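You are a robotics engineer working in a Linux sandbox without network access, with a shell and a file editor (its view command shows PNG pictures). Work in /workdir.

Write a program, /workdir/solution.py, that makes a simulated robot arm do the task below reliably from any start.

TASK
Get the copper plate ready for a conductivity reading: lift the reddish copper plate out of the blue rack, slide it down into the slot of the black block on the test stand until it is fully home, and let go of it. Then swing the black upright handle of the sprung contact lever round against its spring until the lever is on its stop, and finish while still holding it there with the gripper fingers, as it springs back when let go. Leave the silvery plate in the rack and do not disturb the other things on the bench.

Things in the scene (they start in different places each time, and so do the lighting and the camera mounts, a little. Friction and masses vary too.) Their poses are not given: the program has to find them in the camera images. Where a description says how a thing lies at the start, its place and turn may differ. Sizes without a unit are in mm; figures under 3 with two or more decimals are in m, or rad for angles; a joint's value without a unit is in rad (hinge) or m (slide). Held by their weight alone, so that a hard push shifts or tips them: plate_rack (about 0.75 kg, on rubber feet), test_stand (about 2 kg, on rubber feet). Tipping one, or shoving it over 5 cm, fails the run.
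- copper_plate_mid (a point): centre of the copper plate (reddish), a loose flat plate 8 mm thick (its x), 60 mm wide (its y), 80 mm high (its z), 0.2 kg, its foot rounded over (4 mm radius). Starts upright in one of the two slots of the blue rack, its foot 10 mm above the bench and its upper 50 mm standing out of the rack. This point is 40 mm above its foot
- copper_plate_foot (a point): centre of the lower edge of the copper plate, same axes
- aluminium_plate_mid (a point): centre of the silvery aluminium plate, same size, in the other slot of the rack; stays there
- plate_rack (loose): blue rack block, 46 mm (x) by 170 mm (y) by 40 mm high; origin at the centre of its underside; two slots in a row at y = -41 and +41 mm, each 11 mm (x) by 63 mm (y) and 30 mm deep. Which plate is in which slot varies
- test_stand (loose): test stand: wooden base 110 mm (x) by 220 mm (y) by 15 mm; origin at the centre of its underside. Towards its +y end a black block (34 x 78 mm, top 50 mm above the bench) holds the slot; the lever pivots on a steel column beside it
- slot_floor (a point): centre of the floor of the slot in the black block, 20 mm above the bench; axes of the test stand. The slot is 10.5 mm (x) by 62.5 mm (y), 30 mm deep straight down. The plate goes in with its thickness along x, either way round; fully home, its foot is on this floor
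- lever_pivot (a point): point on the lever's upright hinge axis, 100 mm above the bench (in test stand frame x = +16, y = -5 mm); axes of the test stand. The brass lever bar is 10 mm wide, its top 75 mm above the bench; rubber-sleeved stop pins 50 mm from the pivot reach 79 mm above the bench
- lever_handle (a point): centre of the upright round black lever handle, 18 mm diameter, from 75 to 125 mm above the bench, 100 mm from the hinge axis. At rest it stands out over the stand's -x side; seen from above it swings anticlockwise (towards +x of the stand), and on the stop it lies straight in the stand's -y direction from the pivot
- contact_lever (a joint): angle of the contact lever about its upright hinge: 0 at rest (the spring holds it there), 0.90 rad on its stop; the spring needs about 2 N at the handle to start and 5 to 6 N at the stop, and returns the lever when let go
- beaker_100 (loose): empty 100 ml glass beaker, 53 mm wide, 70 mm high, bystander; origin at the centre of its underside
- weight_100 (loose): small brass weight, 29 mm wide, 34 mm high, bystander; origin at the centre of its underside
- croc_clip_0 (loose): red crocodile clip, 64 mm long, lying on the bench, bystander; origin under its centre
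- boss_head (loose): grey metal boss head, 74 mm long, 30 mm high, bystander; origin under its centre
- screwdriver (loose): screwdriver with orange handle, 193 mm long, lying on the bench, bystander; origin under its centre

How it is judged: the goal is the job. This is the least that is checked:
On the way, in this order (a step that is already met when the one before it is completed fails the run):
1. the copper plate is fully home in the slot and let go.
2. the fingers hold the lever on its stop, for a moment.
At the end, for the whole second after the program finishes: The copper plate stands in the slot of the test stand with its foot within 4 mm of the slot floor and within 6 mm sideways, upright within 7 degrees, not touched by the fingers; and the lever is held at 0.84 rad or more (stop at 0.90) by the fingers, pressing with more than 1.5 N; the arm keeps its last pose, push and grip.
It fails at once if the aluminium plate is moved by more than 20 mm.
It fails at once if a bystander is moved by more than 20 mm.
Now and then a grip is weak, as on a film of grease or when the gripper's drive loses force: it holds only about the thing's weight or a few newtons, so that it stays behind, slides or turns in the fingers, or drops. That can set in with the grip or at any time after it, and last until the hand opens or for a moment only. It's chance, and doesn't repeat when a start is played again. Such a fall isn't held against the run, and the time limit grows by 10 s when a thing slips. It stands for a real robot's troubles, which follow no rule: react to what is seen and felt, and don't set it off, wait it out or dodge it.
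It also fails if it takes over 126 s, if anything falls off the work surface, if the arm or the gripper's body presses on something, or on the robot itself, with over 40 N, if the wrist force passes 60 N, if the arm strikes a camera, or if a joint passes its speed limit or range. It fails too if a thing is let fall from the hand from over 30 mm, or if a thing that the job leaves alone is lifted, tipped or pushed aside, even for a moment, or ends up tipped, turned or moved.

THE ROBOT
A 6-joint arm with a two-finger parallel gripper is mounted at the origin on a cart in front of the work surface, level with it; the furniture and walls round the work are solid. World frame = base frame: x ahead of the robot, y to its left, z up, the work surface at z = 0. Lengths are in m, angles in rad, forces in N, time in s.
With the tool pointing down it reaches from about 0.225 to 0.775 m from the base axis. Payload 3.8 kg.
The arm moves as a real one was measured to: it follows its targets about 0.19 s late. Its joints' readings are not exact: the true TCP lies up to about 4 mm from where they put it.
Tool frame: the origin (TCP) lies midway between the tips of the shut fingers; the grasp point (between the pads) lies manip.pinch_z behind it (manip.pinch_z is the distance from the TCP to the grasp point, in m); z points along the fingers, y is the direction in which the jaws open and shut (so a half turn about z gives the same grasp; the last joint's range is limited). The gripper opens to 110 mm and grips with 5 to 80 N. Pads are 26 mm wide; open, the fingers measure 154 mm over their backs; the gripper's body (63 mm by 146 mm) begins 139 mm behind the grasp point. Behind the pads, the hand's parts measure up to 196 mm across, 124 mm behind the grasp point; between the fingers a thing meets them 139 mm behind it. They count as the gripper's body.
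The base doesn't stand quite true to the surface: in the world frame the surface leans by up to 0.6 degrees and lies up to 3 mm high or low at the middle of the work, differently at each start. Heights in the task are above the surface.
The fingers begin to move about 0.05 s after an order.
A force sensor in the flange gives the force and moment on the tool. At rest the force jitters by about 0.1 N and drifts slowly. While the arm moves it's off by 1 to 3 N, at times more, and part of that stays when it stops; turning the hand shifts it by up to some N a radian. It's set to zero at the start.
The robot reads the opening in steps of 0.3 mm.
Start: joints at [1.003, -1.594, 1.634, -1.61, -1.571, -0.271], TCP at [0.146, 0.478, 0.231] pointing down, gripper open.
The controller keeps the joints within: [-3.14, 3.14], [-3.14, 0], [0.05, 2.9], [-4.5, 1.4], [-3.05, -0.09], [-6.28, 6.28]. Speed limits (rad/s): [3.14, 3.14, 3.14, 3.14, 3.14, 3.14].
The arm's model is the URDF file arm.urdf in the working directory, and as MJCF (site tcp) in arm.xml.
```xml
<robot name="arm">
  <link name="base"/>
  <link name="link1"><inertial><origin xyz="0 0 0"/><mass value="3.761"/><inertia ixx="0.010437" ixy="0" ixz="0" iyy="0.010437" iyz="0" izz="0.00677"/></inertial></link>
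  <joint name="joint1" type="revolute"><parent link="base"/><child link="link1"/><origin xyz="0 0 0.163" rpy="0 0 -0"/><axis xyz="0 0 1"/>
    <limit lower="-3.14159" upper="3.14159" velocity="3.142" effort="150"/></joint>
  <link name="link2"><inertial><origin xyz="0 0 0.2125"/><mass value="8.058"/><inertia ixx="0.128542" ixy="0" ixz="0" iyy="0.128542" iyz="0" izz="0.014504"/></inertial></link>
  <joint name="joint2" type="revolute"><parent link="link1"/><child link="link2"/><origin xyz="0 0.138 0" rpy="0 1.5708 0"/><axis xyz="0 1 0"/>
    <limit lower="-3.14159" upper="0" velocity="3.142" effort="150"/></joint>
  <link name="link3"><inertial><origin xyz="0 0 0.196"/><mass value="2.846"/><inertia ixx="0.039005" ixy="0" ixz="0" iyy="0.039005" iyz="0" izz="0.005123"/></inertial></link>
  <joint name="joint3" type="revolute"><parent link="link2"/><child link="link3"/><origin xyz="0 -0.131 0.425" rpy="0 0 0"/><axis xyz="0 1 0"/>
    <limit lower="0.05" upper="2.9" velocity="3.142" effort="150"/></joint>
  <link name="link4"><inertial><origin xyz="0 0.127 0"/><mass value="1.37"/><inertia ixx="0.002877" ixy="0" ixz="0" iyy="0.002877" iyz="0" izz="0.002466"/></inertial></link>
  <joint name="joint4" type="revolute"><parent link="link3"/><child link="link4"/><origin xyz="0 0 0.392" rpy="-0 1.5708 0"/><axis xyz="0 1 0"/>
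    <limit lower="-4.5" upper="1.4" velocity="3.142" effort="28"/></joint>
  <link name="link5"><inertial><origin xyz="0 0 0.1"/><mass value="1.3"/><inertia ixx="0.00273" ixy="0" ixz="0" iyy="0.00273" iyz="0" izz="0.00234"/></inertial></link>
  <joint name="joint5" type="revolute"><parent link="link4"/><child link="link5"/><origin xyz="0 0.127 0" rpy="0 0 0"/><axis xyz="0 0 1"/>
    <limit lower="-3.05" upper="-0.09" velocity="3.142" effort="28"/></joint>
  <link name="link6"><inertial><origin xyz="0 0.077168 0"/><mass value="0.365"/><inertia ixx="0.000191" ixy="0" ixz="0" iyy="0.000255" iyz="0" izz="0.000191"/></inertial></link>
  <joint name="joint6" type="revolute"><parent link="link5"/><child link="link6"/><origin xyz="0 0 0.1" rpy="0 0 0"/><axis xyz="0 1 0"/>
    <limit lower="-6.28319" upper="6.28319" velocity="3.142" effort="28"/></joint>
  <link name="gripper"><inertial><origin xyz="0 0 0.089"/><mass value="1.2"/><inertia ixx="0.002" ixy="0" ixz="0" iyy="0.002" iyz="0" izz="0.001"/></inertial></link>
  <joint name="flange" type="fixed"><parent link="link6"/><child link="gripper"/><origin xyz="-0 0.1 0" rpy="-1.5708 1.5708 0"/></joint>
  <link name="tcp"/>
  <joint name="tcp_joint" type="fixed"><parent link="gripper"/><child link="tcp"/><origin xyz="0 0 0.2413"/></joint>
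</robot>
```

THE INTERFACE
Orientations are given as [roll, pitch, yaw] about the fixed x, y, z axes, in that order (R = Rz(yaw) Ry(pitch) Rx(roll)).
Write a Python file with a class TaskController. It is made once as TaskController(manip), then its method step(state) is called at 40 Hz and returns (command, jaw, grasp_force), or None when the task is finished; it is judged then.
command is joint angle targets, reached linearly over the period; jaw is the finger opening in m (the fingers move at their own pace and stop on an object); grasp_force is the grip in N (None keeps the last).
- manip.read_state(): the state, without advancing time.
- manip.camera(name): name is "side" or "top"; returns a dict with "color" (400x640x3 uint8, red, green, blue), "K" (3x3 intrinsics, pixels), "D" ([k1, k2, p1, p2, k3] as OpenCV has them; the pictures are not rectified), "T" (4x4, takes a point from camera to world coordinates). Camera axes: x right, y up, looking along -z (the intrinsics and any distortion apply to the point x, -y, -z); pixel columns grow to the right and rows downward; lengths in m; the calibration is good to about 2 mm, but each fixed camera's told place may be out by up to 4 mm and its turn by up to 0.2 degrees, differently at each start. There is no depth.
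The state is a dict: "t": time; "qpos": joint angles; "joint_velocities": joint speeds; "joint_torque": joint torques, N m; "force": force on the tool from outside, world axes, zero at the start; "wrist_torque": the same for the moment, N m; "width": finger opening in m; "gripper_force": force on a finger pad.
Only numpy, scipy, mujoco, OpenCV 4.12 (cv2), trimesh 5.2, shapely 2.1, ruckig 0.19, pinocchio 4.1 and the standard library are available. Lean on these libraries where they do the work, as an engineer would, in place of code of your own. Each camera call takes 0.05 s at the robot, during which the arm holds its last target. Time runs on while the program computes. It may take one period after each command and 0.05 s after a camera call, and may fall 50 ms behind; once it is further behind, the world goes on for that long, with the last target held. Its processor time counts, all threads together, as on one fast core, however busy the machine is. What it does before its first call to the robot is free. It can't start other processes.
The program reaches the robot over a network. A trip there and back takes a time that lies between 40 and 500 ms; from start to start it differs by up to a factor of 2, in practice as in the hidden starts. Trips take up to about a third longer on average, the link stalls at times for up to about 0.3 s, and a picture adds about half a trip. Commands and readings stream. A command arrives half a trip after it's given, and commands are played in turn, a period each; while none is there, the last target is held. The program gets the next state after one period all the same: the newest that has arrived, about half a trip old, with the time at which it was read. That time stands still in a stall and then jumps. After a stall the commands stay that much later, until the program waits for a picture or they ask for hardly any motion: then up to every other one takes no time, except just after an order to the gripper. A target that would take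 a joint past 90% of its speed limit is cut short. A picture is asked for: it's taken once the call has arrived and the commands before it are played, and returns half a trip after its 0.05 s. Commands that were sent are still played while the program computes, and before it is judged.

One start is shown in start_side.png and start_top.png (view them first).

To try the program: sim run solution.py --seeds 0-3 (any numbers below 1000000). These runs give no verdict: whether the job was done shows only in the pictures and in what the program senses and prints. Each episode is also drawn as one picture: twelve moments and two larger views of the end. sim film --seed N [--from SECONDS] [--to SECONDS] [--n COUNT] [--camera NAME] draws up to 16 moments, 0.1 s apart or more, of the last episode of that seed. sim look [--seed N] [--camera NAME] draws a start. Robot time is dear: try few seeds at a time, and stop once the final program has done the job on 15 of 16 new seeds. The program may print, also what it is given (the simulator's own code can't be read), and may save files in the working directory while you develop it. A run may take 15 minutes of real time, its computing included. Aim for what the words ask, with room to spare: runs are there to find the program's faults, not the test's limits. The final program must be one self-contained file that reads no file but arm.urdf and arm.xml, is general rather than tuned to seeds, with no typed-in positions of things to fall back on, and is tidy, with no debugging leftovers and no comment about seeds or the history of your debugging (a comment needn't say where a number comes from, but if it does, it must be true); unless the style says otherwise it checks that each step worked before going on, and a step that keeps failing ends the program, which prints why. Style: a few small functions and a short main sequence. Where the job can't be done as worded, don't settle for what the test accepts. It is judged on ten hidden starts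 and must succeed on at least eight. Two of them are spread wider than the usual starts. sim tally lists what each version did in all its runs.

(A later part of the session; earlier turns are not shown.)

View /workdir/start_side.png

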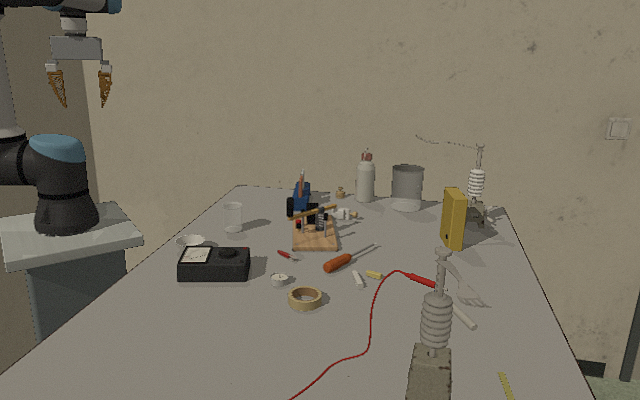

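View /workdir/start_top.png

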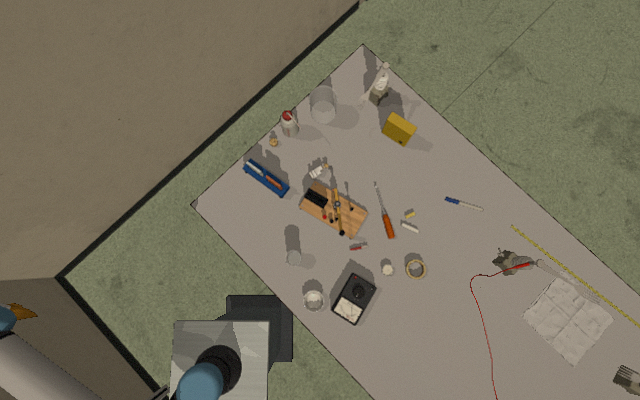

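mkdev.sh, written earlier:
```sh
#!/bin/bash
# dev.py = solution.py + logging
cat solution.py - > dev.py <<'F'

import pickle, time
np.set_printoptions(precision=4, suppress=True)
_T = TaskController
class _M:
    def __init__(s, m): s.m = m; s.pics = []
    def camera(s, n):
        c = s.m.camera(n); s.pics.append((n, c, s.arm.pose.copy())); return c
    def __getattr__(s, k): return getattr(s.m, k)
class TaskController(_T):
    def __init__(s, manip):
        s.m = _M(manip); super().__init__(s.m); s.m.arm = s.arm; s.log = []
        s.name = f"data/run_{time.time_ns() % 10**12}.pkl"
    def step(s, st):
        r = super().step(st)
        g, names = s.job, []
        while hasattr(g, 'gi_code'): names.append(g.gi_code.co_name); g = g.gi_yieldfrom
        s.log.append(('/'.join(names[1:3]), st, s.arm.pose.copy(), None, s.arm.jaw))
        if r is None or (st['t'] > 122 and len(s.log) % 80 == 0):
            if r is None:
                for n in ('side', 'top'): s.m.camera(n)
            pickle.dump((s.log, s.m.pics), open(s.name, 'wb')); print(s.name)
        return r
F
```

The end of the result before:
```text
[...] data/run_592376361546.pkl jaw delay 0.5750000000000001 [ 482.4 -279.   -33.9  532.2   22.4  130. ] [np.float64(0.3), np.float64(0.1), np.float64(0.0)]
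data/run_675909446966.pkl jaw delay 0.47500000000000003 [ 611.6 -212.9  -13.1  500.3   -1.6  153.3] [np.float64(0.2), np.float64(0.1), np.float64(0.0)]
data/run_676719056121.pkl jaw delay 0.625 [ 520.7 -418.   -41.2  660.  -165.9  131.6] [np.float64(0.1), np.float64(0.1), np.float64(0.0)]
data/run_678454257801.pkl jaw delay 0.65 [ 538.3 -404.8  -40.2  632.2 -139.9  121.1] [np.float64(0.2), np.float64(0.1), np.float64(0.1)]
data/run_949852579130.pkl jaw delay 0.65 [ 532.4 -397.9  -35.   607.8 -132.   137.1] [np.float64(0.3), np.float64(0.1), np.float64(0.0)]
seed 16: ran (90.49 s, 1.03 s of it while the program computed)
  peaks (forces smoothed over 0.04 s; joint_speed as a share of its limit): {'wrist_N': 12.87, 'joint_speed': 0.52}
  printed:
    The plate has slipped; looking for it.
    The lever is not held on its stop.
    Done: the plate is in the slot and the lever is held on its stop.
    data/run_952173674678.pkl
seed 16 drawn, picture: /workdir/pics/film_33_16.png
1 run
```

```bash
cd /workdir; sim run solution.py --seeds 100-107
```

```text
seed 100: ran (55.8 s, 0.71 s of it while the program computed)
  peaks (forces smoothed over 0.04 s; joint_speed as a share of its limit): {'wrist_N': 12.61, 'joint_speed': 0.52}
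  printed:
    Done: the plate is in the slot and the lever is held on its stop.
seed 101: ran (57.74 s, 0.77 s of it while the program computed)
  peaks (forces smoothed over 0.04 s; joint_speed as a share of its limit): {'wrist_N': 12.23, 'joint_speed': 0.53}
  printed:
    Done: the plate is in the slot and the lever is held on its stop.
seed 102: ran (58.49 s, 0.69 s of it while the program computed)
  peaks (forces smoothed over 0.04 s; joint_speed as a share of its limit): {'wrist_N': 11.3, 'joint_speed': 0.51}
  printed:
    Done: the plate is in the slot and the lever is held on its stop.
seed 103: ran (63.32 s, 0.86 s of it while the program computed)
  peaks (forces smoothed over 0.04 s; joint_speed as a share of its limit): {'wrist_N': 12.35, 'joint_speed': 0.53}
  printed:
    The grip on the copper plate is weak or empty.
    Done: the plate is in the slot and the lever is held on its stop.
seed 104: ran (59.18 s, 0.67 s of it while the program computed)
  peaks (forces smoothed over 0.04 s; joint_speed as a share of its limit): {'wrist_N': 12.24, 'joint_speed': 0.52}
  printed:
    Done: the plate is in the slot and the lever is held on its stop.
seed 105: ran (61.31 s, 0.6 s of it while the program computed)
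  peaks (forces smoothed over 0.04 s; joint_speed as a share of its limit): {'wrist_N': 12.31, 'joint_speed': 0.51}
  printed:
    Done: the plate is in the slot and the lever is held on its stop.
seed 106: ran (59.89 s, 0.64 s of it while the program computed)
  peaks (forces smoothed over 0.04 s; joint_speed as a share of its limit): {'wrist_N': 12.26, 'joint_speed': 0.53}
  printed:
    Done: the plate is in the slot and the lever is held on its stop.
seed 107: ran (56.56 s, 0.77 s of it while the program computed)
  peaks (forces smoothed over 0.04 s; joint_speed as a share of its limit): {'wrist_N': 13.03, 'joint_speed': 0.53}
  printed:
    Done: the plate is in the slot and the lever is held on its stop.
seed 100 drawn, picture: /workdir/pics/film_41_100.png
seed 101 drawn, picture: /workdir/pics/film_41_101.png
seed 102 drawn, picture: /workdir/pics/film_41_102.png
seed 103 drawn, picture: /workdir/pics/film_41_103.png
seed 104 drawn, picture: /workdir/pics/film_41_104.png
seed 105 drawn, picture: /workdir/pics/film_41_105.png
seed 106 drawn, picture: /workdir/pics/film_41_106.png
seed 107 drawn, picture: /workdir/pics/film_41_107.png
8 run
```

```bash
cd /workdir; sim run solution.py --seeds 108-115; cat > /tmp/e2.py <<'E'
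import cv2,glob,sys,numpy as np
T=[]
for s in map(int,sys.argv[2:]):
    im=cv2.imread(sorted(glob.glob(f'pics/film_*_{s}.png'))[-1])
    a=cv2.resize(np.hstack([im[825:975,200:390],im[850:1000,820:990]]),None,fx=2.5,fy=2.5,interpolation=cv2.INTER_CUBIC)
    cv2.putText(a,str(s),(3,18),0,.7,(0,255,255),2); T.append(a)
cv2.imwrite(sys.argv[1],np.vstack([np.hstack(T[i:i+2]) for i in range(0,len(T),2)]))
E
python3 /tmp/e2.py /tmp/a.png $(seq 100 107); python3 /tmp/e2.py /tmp/b.png $(seq 108 115)
```

View /tmp/a.png

View /tmp/b.png

```text
seed 108: ran (57.53 s, 0.82 s of it while the program computed)
  peaks (forces smoothed over 0.04 s; joint_speed as a share of its limit): {'wrist_N': 12.17, 'joint_speed': 0.51}
  printed:
    Done: the plate is in the slot and the lever is held on its stop.
seed 109: ran (54.74 s, 0.68 s of it while the program computed)
  peaks (forces smoothed over 0.04 s; joint_speed as a share of its limit): {'wrist_N': 13.21, 'joint_speed': 0.53}
  printed:
    Done: the plate is in the slot and the lever is held on its stop.
seed 110: ran (58.03 s, 0.96 s of it while the program computed)
  peaks (forces smoothed over 0.04 s; joint_speed as a share of its limit): {'wrist_N': 11.92, 'joint_speed': 0.53}
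  printed:
    Done: the plate is in the slot and the lever is held on its stop.
seed 111: ran (57.13 s, 0.96 s of it while the program computed)
  peaks (forces smoothed over 0.04 s; joint_speed as a share of its limit): {'wrist_N': 12.71, 'joint_speed': 0.53}
  printed:
    Done: the plate is in the slot and the lever is held on its stop.
seed 112: ran (58.5 s, 0.62 s of it while the program computed)
  peaks (forces smoothed over 0.04 s; joint_speed as a share of its limit): {'wrist_N': 12.71, 'joint_speed': 0.52}
  printed:
    Done: the plate is in the slot and the lever is held on its stop.
seed 113: ran (65.88 s, 1.03 s of it while the program computed)
  peaks (forces smoothed over 0.04 s; joint_speed as a share of its limit): {'wrist_N': 11.48, 'joint_speed': 0.53}
  printed:
    The plate has slipped; looking for it.
    Done: the plate is in the slot and the lever is held on its stop.
seed 114: ran (56.91 s, 0.6 s of it while the program computed)
  peaks (forces smoothed over 0.04 s; joint_speed as a share of its limit): {'wrist_N': 13.09, 'joint_speed': 0.53}
  printed:
    Done: the plate is in the slot and the lever is held on its stop.
seed 115: ran (57.2 s, 0.58 s of it while the program computed)
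  peaks (forces smoothed over 0.04 s; joint_speed as a share of its limit): {'wrist_N': 12.32, 'joint_speed': 0.53}
  printed:
    Done: the plate is in the slot and the lever is held on its stop.
seed 108 drawn, picture: /workdir/pics/film_49_108.png
seed 109 drawn, picture: /workdir/pics/film_49_109.png
seed 110 drawn, picture: /workdir/pics/film_49_110.png
seed 111 drawn, picture: /workdir/pics/film_49_111.png
seed 112 drawn, picture: /workdir/pics/film_49_112.png
seed 113 drawn, picture: /workdir/pics/film_49_113.png
seed 114 drawn, picture: /workdir/pics/film_49_114.png
seed 115 drawn, picture: /workdir/pics/film_49_115.png
8 run
```

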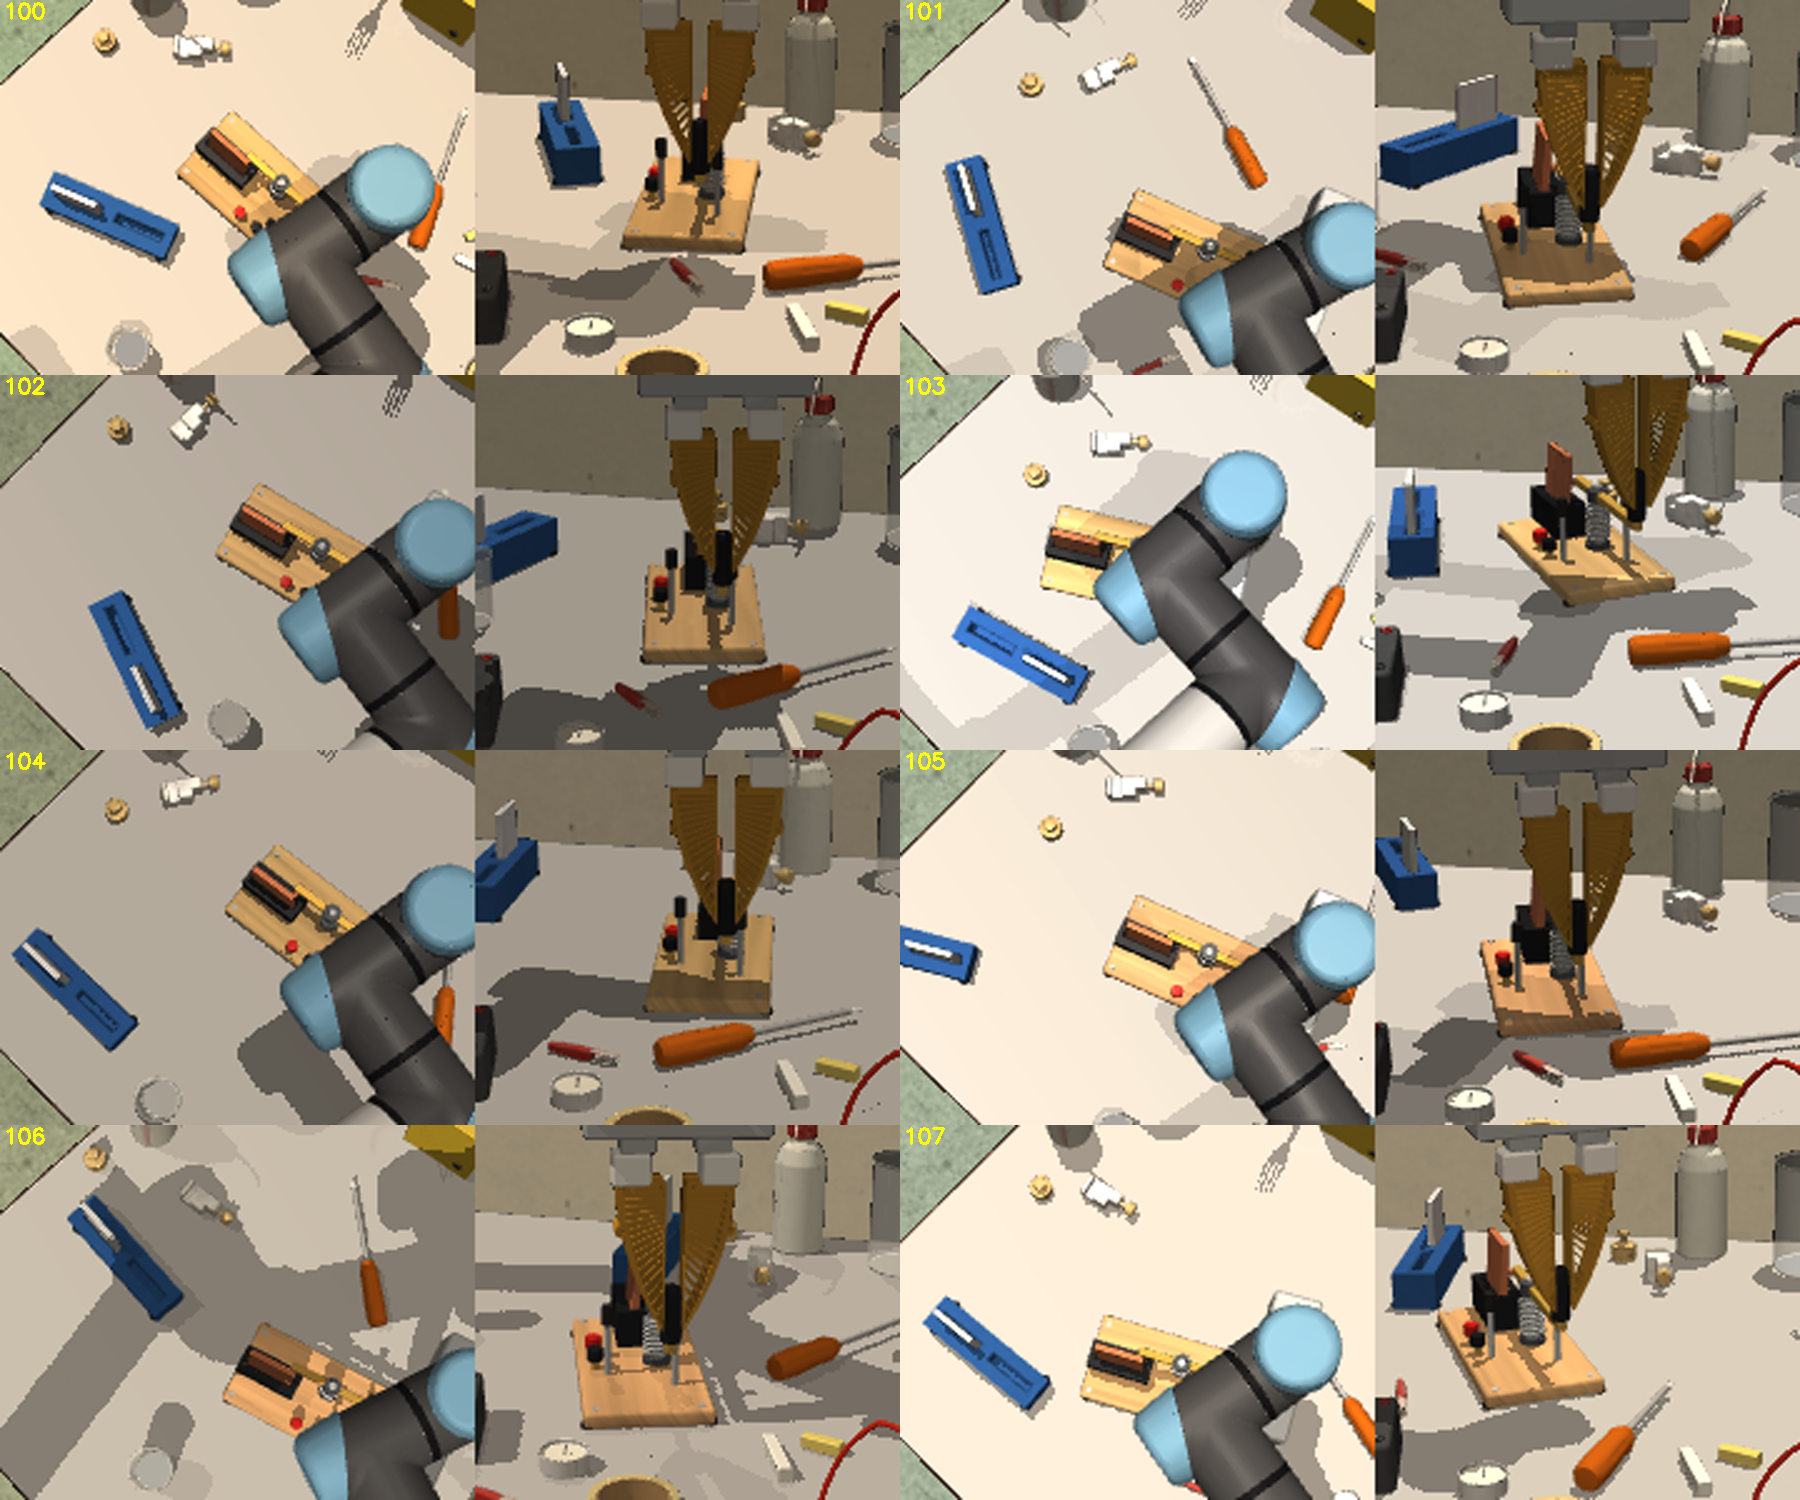

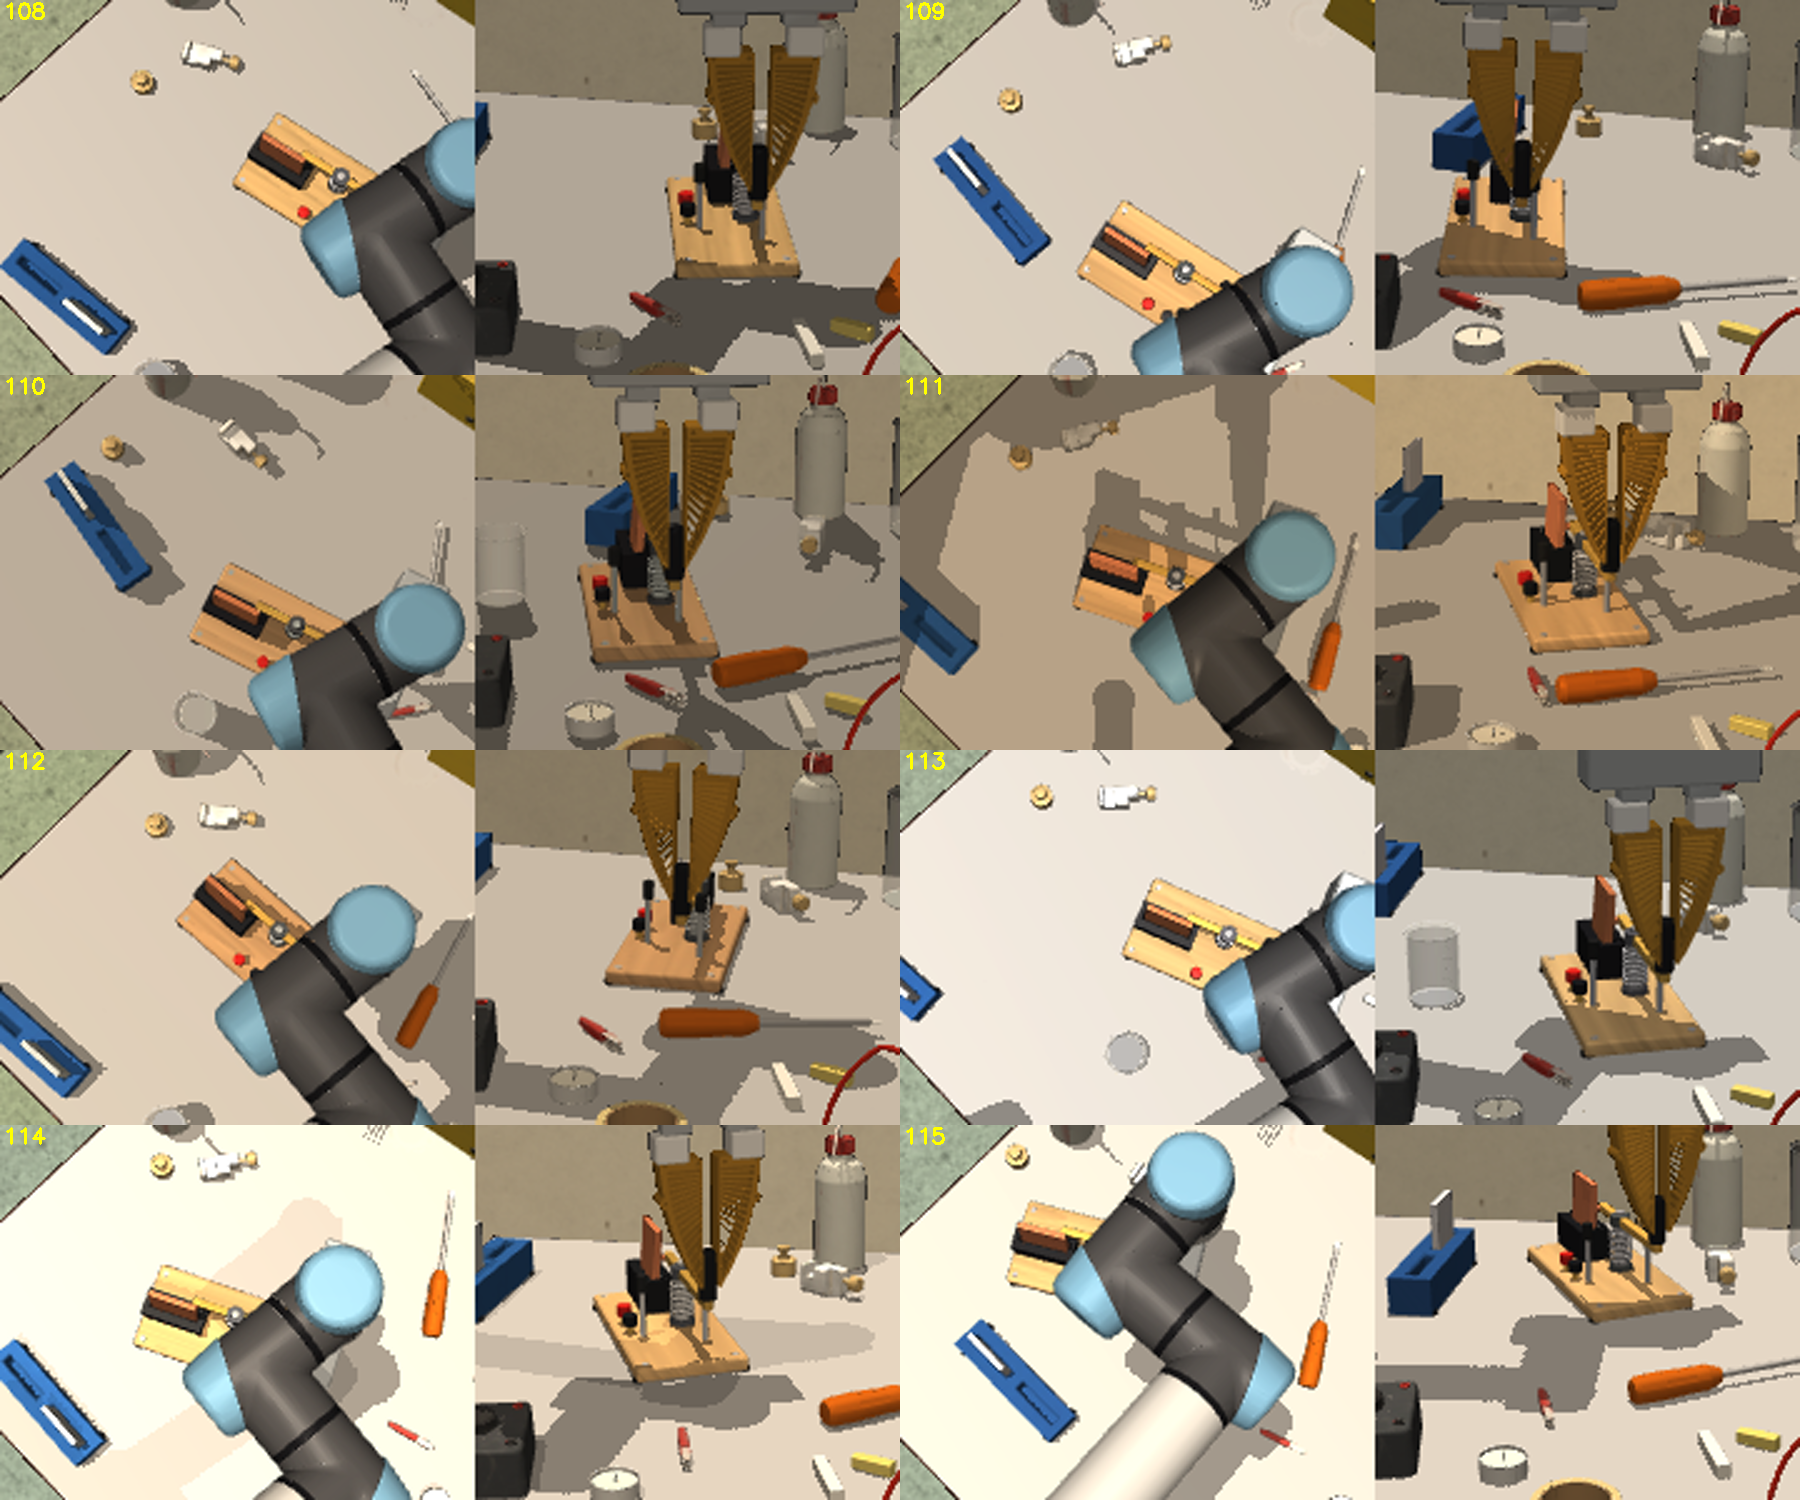

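```bash
cd /workdir; sim film --seed 113 --from 20 --to 50 --n 12 --camera side; sim tally | tail -25; sed -n '1,45p;255,420p' solution.py; grep -n "print" solution.py; rm -f cap.py exp1.py exp2.py base.py inj.py dev.py mkdev.sh; rm -rf __pycache__; cp $(ls -t pics/* | head -1) /tmp/f.png
```

View /tmp/f.png

```text
picture: /workdir/pics/part_0_113.png
version 1, cap.py: 8 runs, on seeds 0-7; peak wrist force 0 N, highest fall 0 mm, largest shift of a thing to be left alone 0 mm
version 2, exp1.py: 1 runs, on seeds 0; peak wrist force 37 N, highest fall 0 mm, largest shift of a thing to be left alone 0 mm
version 3, exp2.py: 1 runs, on seeds 0; peak wrist force 12 N, highest fall 0 mm, largest shift of a thing to be left alone 0 mm
version 4, dev.py: 4 runs, on seeds 0-3; peak wrist force 11 N, highest fall 0 mm, largest shift of a thing to be left alone 8 mm
version 5, dev.py: 4 runs, on seeds 1-4; peak wrist force 13 N, highest fall 0 mm, largest shift of a thing to be left alone 0 mm
version 6, inj.py: 4 runs, on seeds 0,5-7; peak wrist force 15 N, highest fall 1 mm, largest shift of a thing to be left alone 0 mm
version 7, inj.py: 3 runs, on seeds 0,5-6; peak wrist force 13 N, highest fall 0 mm, largest shift of a thing to be left alone 0 mm
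version 8, dev.py: 7 runs, on seeds 5,10-15; peak wrist force 13 N, highest fall 0 mm, largest shift of a thing to be left alone 0 mm
version 9, inj.py: 1 runs, on seeds 16; peak wrist force 13 N, highest fall 0 mm, largest shift of a thing to be left alone 0 mm
version 10, solution.py as it stands: 16 runs, on seeds 100-115; peak wrist force 13 N, highest fall 0 mm, largest shift of a thing to be left alone 0 mm
"""Move the copper plate from its rack into the test stand, then hold the contact lever on its stop.

The top camera locates the rack and the stand. Two light touches on the lever handle measure how far
the camera and the arm disagree. The slot's floor and the lever's stop are then found by feel.

Poses of things are (x, y, yaw). Poses of the hand are (x, y, z, yaw): it always points down, and yaw
is the direction in which the jaws open. Actions are generators that yield once per control period.
"""
import itertools
from collections import deque

import cv2
import mujoco
import numpy as np
from scipy.optimize import least_squares
from scipy.spatial.transform import Rotation
from scipy.special import expit

DT = 0.025
LAG = 1.0  # allowance for a command to be played and to show in the readings
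MOMENT_ARM = 0.34  # measured ratio of wrist moment to side force at the TCP

STAND = (0.110, 0.220, 0.015)
RACK = (0.046, 0.170, 0.040)
BLOCK = (0.034, 0.078, 0.035)
PLATE_SHOWING = (0.008, 0.060, 0.050)  # the part of a plate that stands out of a slot
RACK_SLOTS = ((0, -0.041), (0, 0.041))  # in the rack's frame
SLOT, PIVOT = (0, 0.070), (0.016, -0.005)  # in the stand's frame; the slot's place was measured in pictures
RACK_FLOOR, SLOT_FLOOR, BLOCK_TOP = 0.010, 0.020, 0.050
LEVER_LENGTH, LEVER_STOP = 0.100, 0.90
HANDLE_WIDTH = 0.017  # as the soft pads measure it

GRASP_Z, HANDLE_Z, TRAVEL_Z = 0.052, 0.090, 0.170  # heights of the TCP
FOOT_DEPTH = GRASP_Z - RACK_FLOOR  # from the TCP down to the foot of the held plate
FIRM_GRIP, LIGHT_GRIP = 50.0, 20.0  # the light grip lets a blocked plate slide before the wrist is overloaded
BEAR_DOWN = 6.0  # N on the lever handle
TRIES = 4


class Failure(Exception):
    """A step did not work and the job cannot go on."""


# ---------------------------------------------------------------- geometry

        raise Failure(f"the {name} cannot be gripped")

    def holding(self):
        return self.states[-1]["width"] > PLATE_SHOWING[0] / 2

    def lower(self, z, speed):
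        """Lower to z. On meeting something, ease off to a light touch and return the peak force and moment."""
        def wrench():
            return np.array([self.sensed("force"), self.sensed("wrist_torque")])

        rest, xy, yaw = wrench(), self.pose[:2], self.pose[3]
        for _ in range(int(((self.pose[2] - z) / speed + LAG) / DT)):
            if (wrench() - rest)[0, 2] > 2.5:
                self.aim(xy, self.position()[2] - 0.0005, yaw)
                loads = []
                for _ in self.settle():
                    loads.append(wrench() - rest)
                    yield
                return max(loads, key=lambda load: load[0, 2])
            self.aim(xy, max(z, self.pose[2] - speed * DT), yaw)
            yield
        return None


# ---------------------------------------------------------------- steps of the job

def feel_handle(arm, handle, yaw):
    """Close one pad onto the handle along yaw; return how far beyond the expected place it was met."""
    yield from arm.move(handle + 0.013 * heading(yaw), yaw=yaw)
    yield from arm.move(z=HANDLE_Z + 0.005)
    opening = arm.jaw
    for _ in range(TRIES):
        yield from arm.settle()
        rest = arm.push(yaw)
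        while arm.jaw > 0 and arm.push(yaw, arm.states[-1]) - rest < 0.7:
            arm.jaw = max(0, arm.jaw - 0.014 * DT)
            yield
        touched, before, state = arm.jaw > 0, arm.states[-2], arm.states[-1]
        yield from arm.open(opening)
        if touched and state["t"] - before["t"] < 0.08:  # a gap in the readings would hide the first touch
            hand = arm.frame(state["qpos"])[0][:2]
            return (hand - handle) @ heading(yaw) - (state["width"] - HANDLE_WIDTH) / 2
    raise Failure("the lever handle is not felt")


def measure_offset(arm, stand):
    """Shift from seen to felt poses. Both touches go the way the lever yields, so they cannot shove the stand."""
    handle, yaws = handle_at(stand, 0), stand[2] - LEVER_STOP + np.array([-0.4, 0.4])
    yield from arm.move(handle, TRAVEL_Z, yaws[0], speed=0.35)
    beyond = []
    for yaw in yaws:
        beyond.append((yield from feel_handle(arm, handle, yaw)))
    yield from arm.move(z=TRAVEL_Z)
    offset = np.linalg.solve(heading(yaws).T, beyond)
    if np.linalg.norm(offset) > 0.02:
        raise Failure("the lever handle is felt too far from where it is seen")
    return np.r_[offset, 0]


def pick_plate(arm, plate):
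    arm.jaw = 0.036
    yield from arm.move(plate[:2], TRAVEL_Z, plate[2], speed=0.25)
    yield from arm.move(z=GRASP_Z)
    yield from arm.grasp(FIRM_GRIP, "copper plate")
    yield from arm.move(arm.position()[:2])  # give way to any side load from the rack
    yield from arm.move(z=TRAVEL_Z, speed=0.1)


def way_to_slot(force, moment, stand):
    """Direction in which to step, from the load on a plate that has landed on the slot's rim."""
    side = np.linalg.norm(force[:2])
    if side > 0.5 * force[2]:  # the rounded foot is being pushed towards the slot
        return force[:2] / side
    about_foot = moment - np.cross([0, 0, -MOMENT_ARM - FOOT_DEPTH], force)  # tells which end is resting
    return -np.sign(about_foot[:2] @ heading(stand[2])) * heading(stand[2] + np.pi / 2)


def enter_slot(arm, stand):
    """Work the foot into the slot, stepping away from the rim it lands on. False if the plate is lost."""
    across, along = heading(stand[2]), heading(stand[2] + np.pi / 2)
    mouth = BLOCK_TOP + FOOT_DEPTH
    yield from arm.move(place(stand, SLOT), yaw=stand[2], speed=0.2)
    arm.grip = LIGHT_GRIP
    yield from arm.move(z=mouth + 0.004, speed=0.1)
    yield from arm.settle()
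    arm.grip = FIRM_GRIP
    for _ in range(6):
        if not arm.holding():
            return False
        load = yield from arm.lower(mouth - 0.011, 0.0025)
        if load is None:
            return True
        print("The plate has met the rim of the slot.")
        yield from arm.move(z=arm.pose[2] + 0.005)
        yield from arm.move(arm.pose[:2] + 0.0016 * way_to_slot(*load, stand))
        yield from arm.settle()
        if np.linalg.norm((arm.position() - arm.pose[:3])[:2]) > 0.0005:
            return True  # held at the side: the plate hangs low in the fingers and it was the floor it met
    raise Failure("the plate does not enter the slot")


def seat_plate(arm):
    """Lower the plate until it stops and let go. True if it stopped at the depth of the slot's floor."""
    floor = SLOT_FLOOR + FOOT_DEPTH
    arm.grip = LIGHT_GRIP
    yield from arm.move(arm.position()[:2])  # give way to any side load from the slot
    load = yield from arm.lower(floor + 0.005, 0.004)
    if load is None:
        load = yield from arm.lower(floor - 0.005, 0.002)
    home = load is not None and abs(arm.pose[2] - floor) < 0.004 and arm.holding()
    yield from arm.open(0.036)
    yield from arm.settle()
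    if arm.sensed("width") < 0.02:
        raise Failure("the fingers do not let go of the plate")
    return home


def transfer_plate(arm, manip, view, stand, offset, lookout):
    """Bring the plate home. When the feel leaves any doubt, move out of the camera's way and look."""
    for _ in range(TRIES):
        yield from pick_plate(arm, find_copper(view) + offset)
        home = (yield from enter_slot(arm, stand + offset)) and (yield from seat_plate(arm))
        yield from arm.open(0.036)
        yield from arm.move(z=TRAVEL_Z)
        if home:
            return
        print("The plate has slipped; looking for it.")
        yield from arm.move(lookout[:2], lookout[2], lookout[3], speed=0.35)
        yield from wait(0.3)
        view = TopView(manip)
        if copper_in_slot(view, stand):
            return
    raise Failure("the plate keeps slipping")


class Lever:
    """The lever, driven by the hand that has just gripped its handle at rest."""

    def __init__(self, arm, stand):
        self.arm, self.stand, self.pivot = arm, stand, place(stand, PIVOT)
        self.angle, self.radius, self.yaw = 0.0, LEVER_LENGTH, arm.pose[3]
        self.rest_push, self.rest_lift = arm.push(stand[2]), arm.sensed("force")[2]

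    def push(self):
        return self.arm.push(self.stand[2]) - self.rest_push

    def reached(self):
        """The measured angle, when near the stop."""
        return LEVER_STOP + (self.arm.position()[:2] - self.pivot) @ heading(self.stand[2]) / LEVER_LENGTH

    def aim(self, angle):
        """Follow the handle's own radius, and bear down a little so that the stand's feet do not slide."""
        arm, self.angle = self.arm, angle
        self.radius += 0.1 * (np.linalg.norm(arm.position()[:2] - self.pivot) - self.radius)
        z = arm.pose[2] + 4e-5 * DT * (arm.sensed("force")[2] - self.rest_lift - BEAR_DOWN)
        arm.aim(handle_at(self.stand, angle, self.radius), z, self.yaw + angle)

    def turn(self, angle, duration):
        start = self.angle
        for u in ease(duration):
            self.aim(start + (angle - start) * u)
            yield
        yield from self.arm.settle()


def press_onto_stop(lever):
253:            print(f"The grip on the {name} is weak or empty.")
347:        print("The plate has met the rim of the slot.")
381:        print("The plate has slipped; looking for it.")
446:        print("The lever is not held on its stop.")
459:    print("Done: the plate is in the slot and the lever is held on its stop.")
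474:            print(f"Stopped: {reason}.")
```

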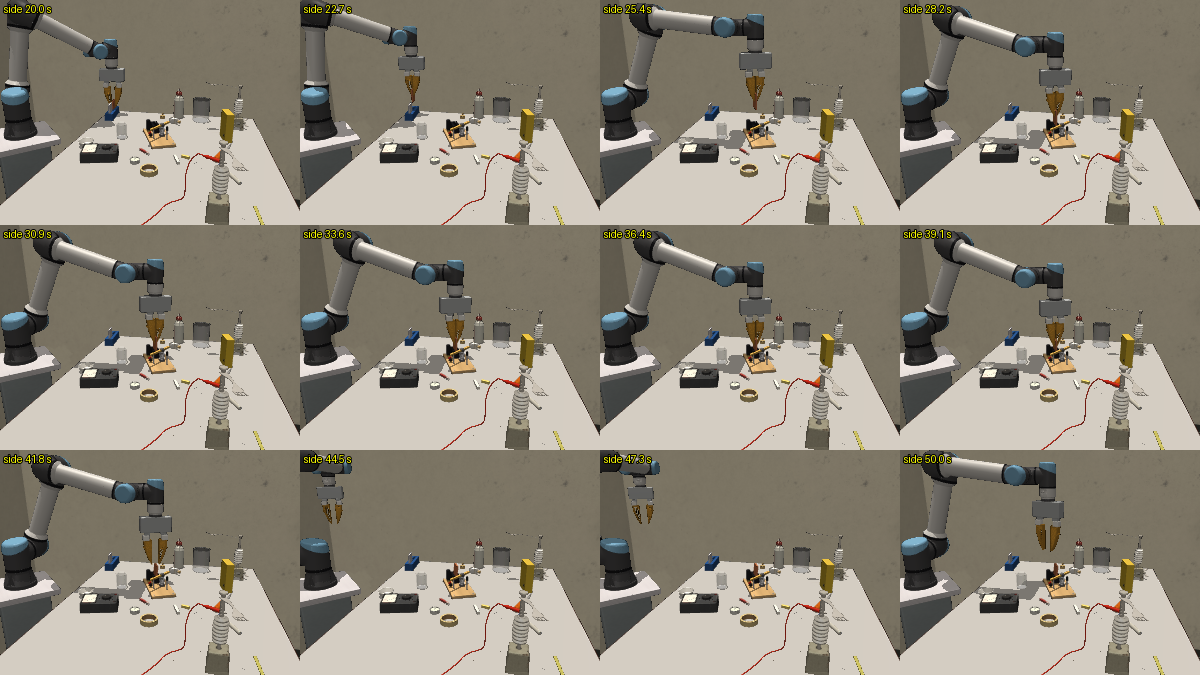

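```bash
cd /workdir; sed -i '/^    across, along = heading/d' solution.py; grep -nw "across\|along" solution.py; sim run solution.py --seeds 116; sim tally | tail -2; cp $(ls -t pics/film_*_116.png | head -1) /tmp/f.png
```

View /tmp/f.png

```text
197:        """The fingertips' push along yaw, from the wrist moment, which is steadier than the force."""
282:    """Close one pad onto the handle along yaw; return how far beyond the expected place it was met."""
seed 116: ran (58.23 s, 0.78 s of it while the program computed)
  peaks (forces smoothed over 0.04 s; joint_speed as a share of its limit): {'wrist_N': 11.79, 'joint_speed': 0.53}
  printed:
    Done: the plate is in the slot and the lever is held on its stop.
seed 116 drawn, picture: /workdir/pics/film_50_116.png
1 run
version 10, solution.py: 16 runs, on seeds 100-115; peak wrist force 13 N, highest fall 0 mm, largest shift of a thing to be left alone 0 mm
version 11, solution.py as it stands: 1 runs, on seeds 116; peak wrist force 12 N, highest fall 0 mm, largest shift of a thing to be left alone 0 mm
```

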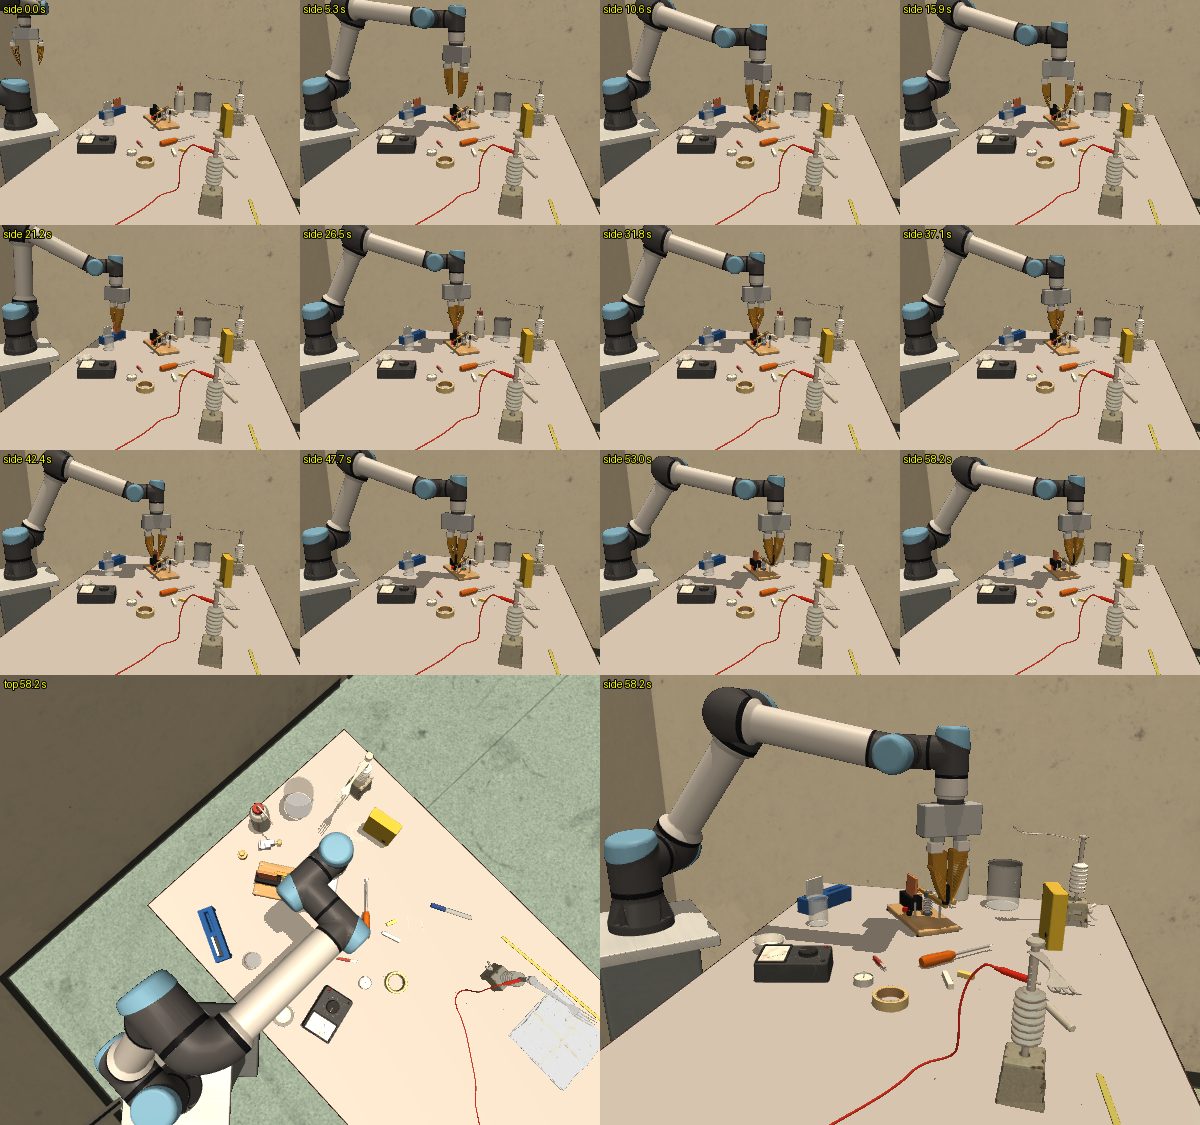

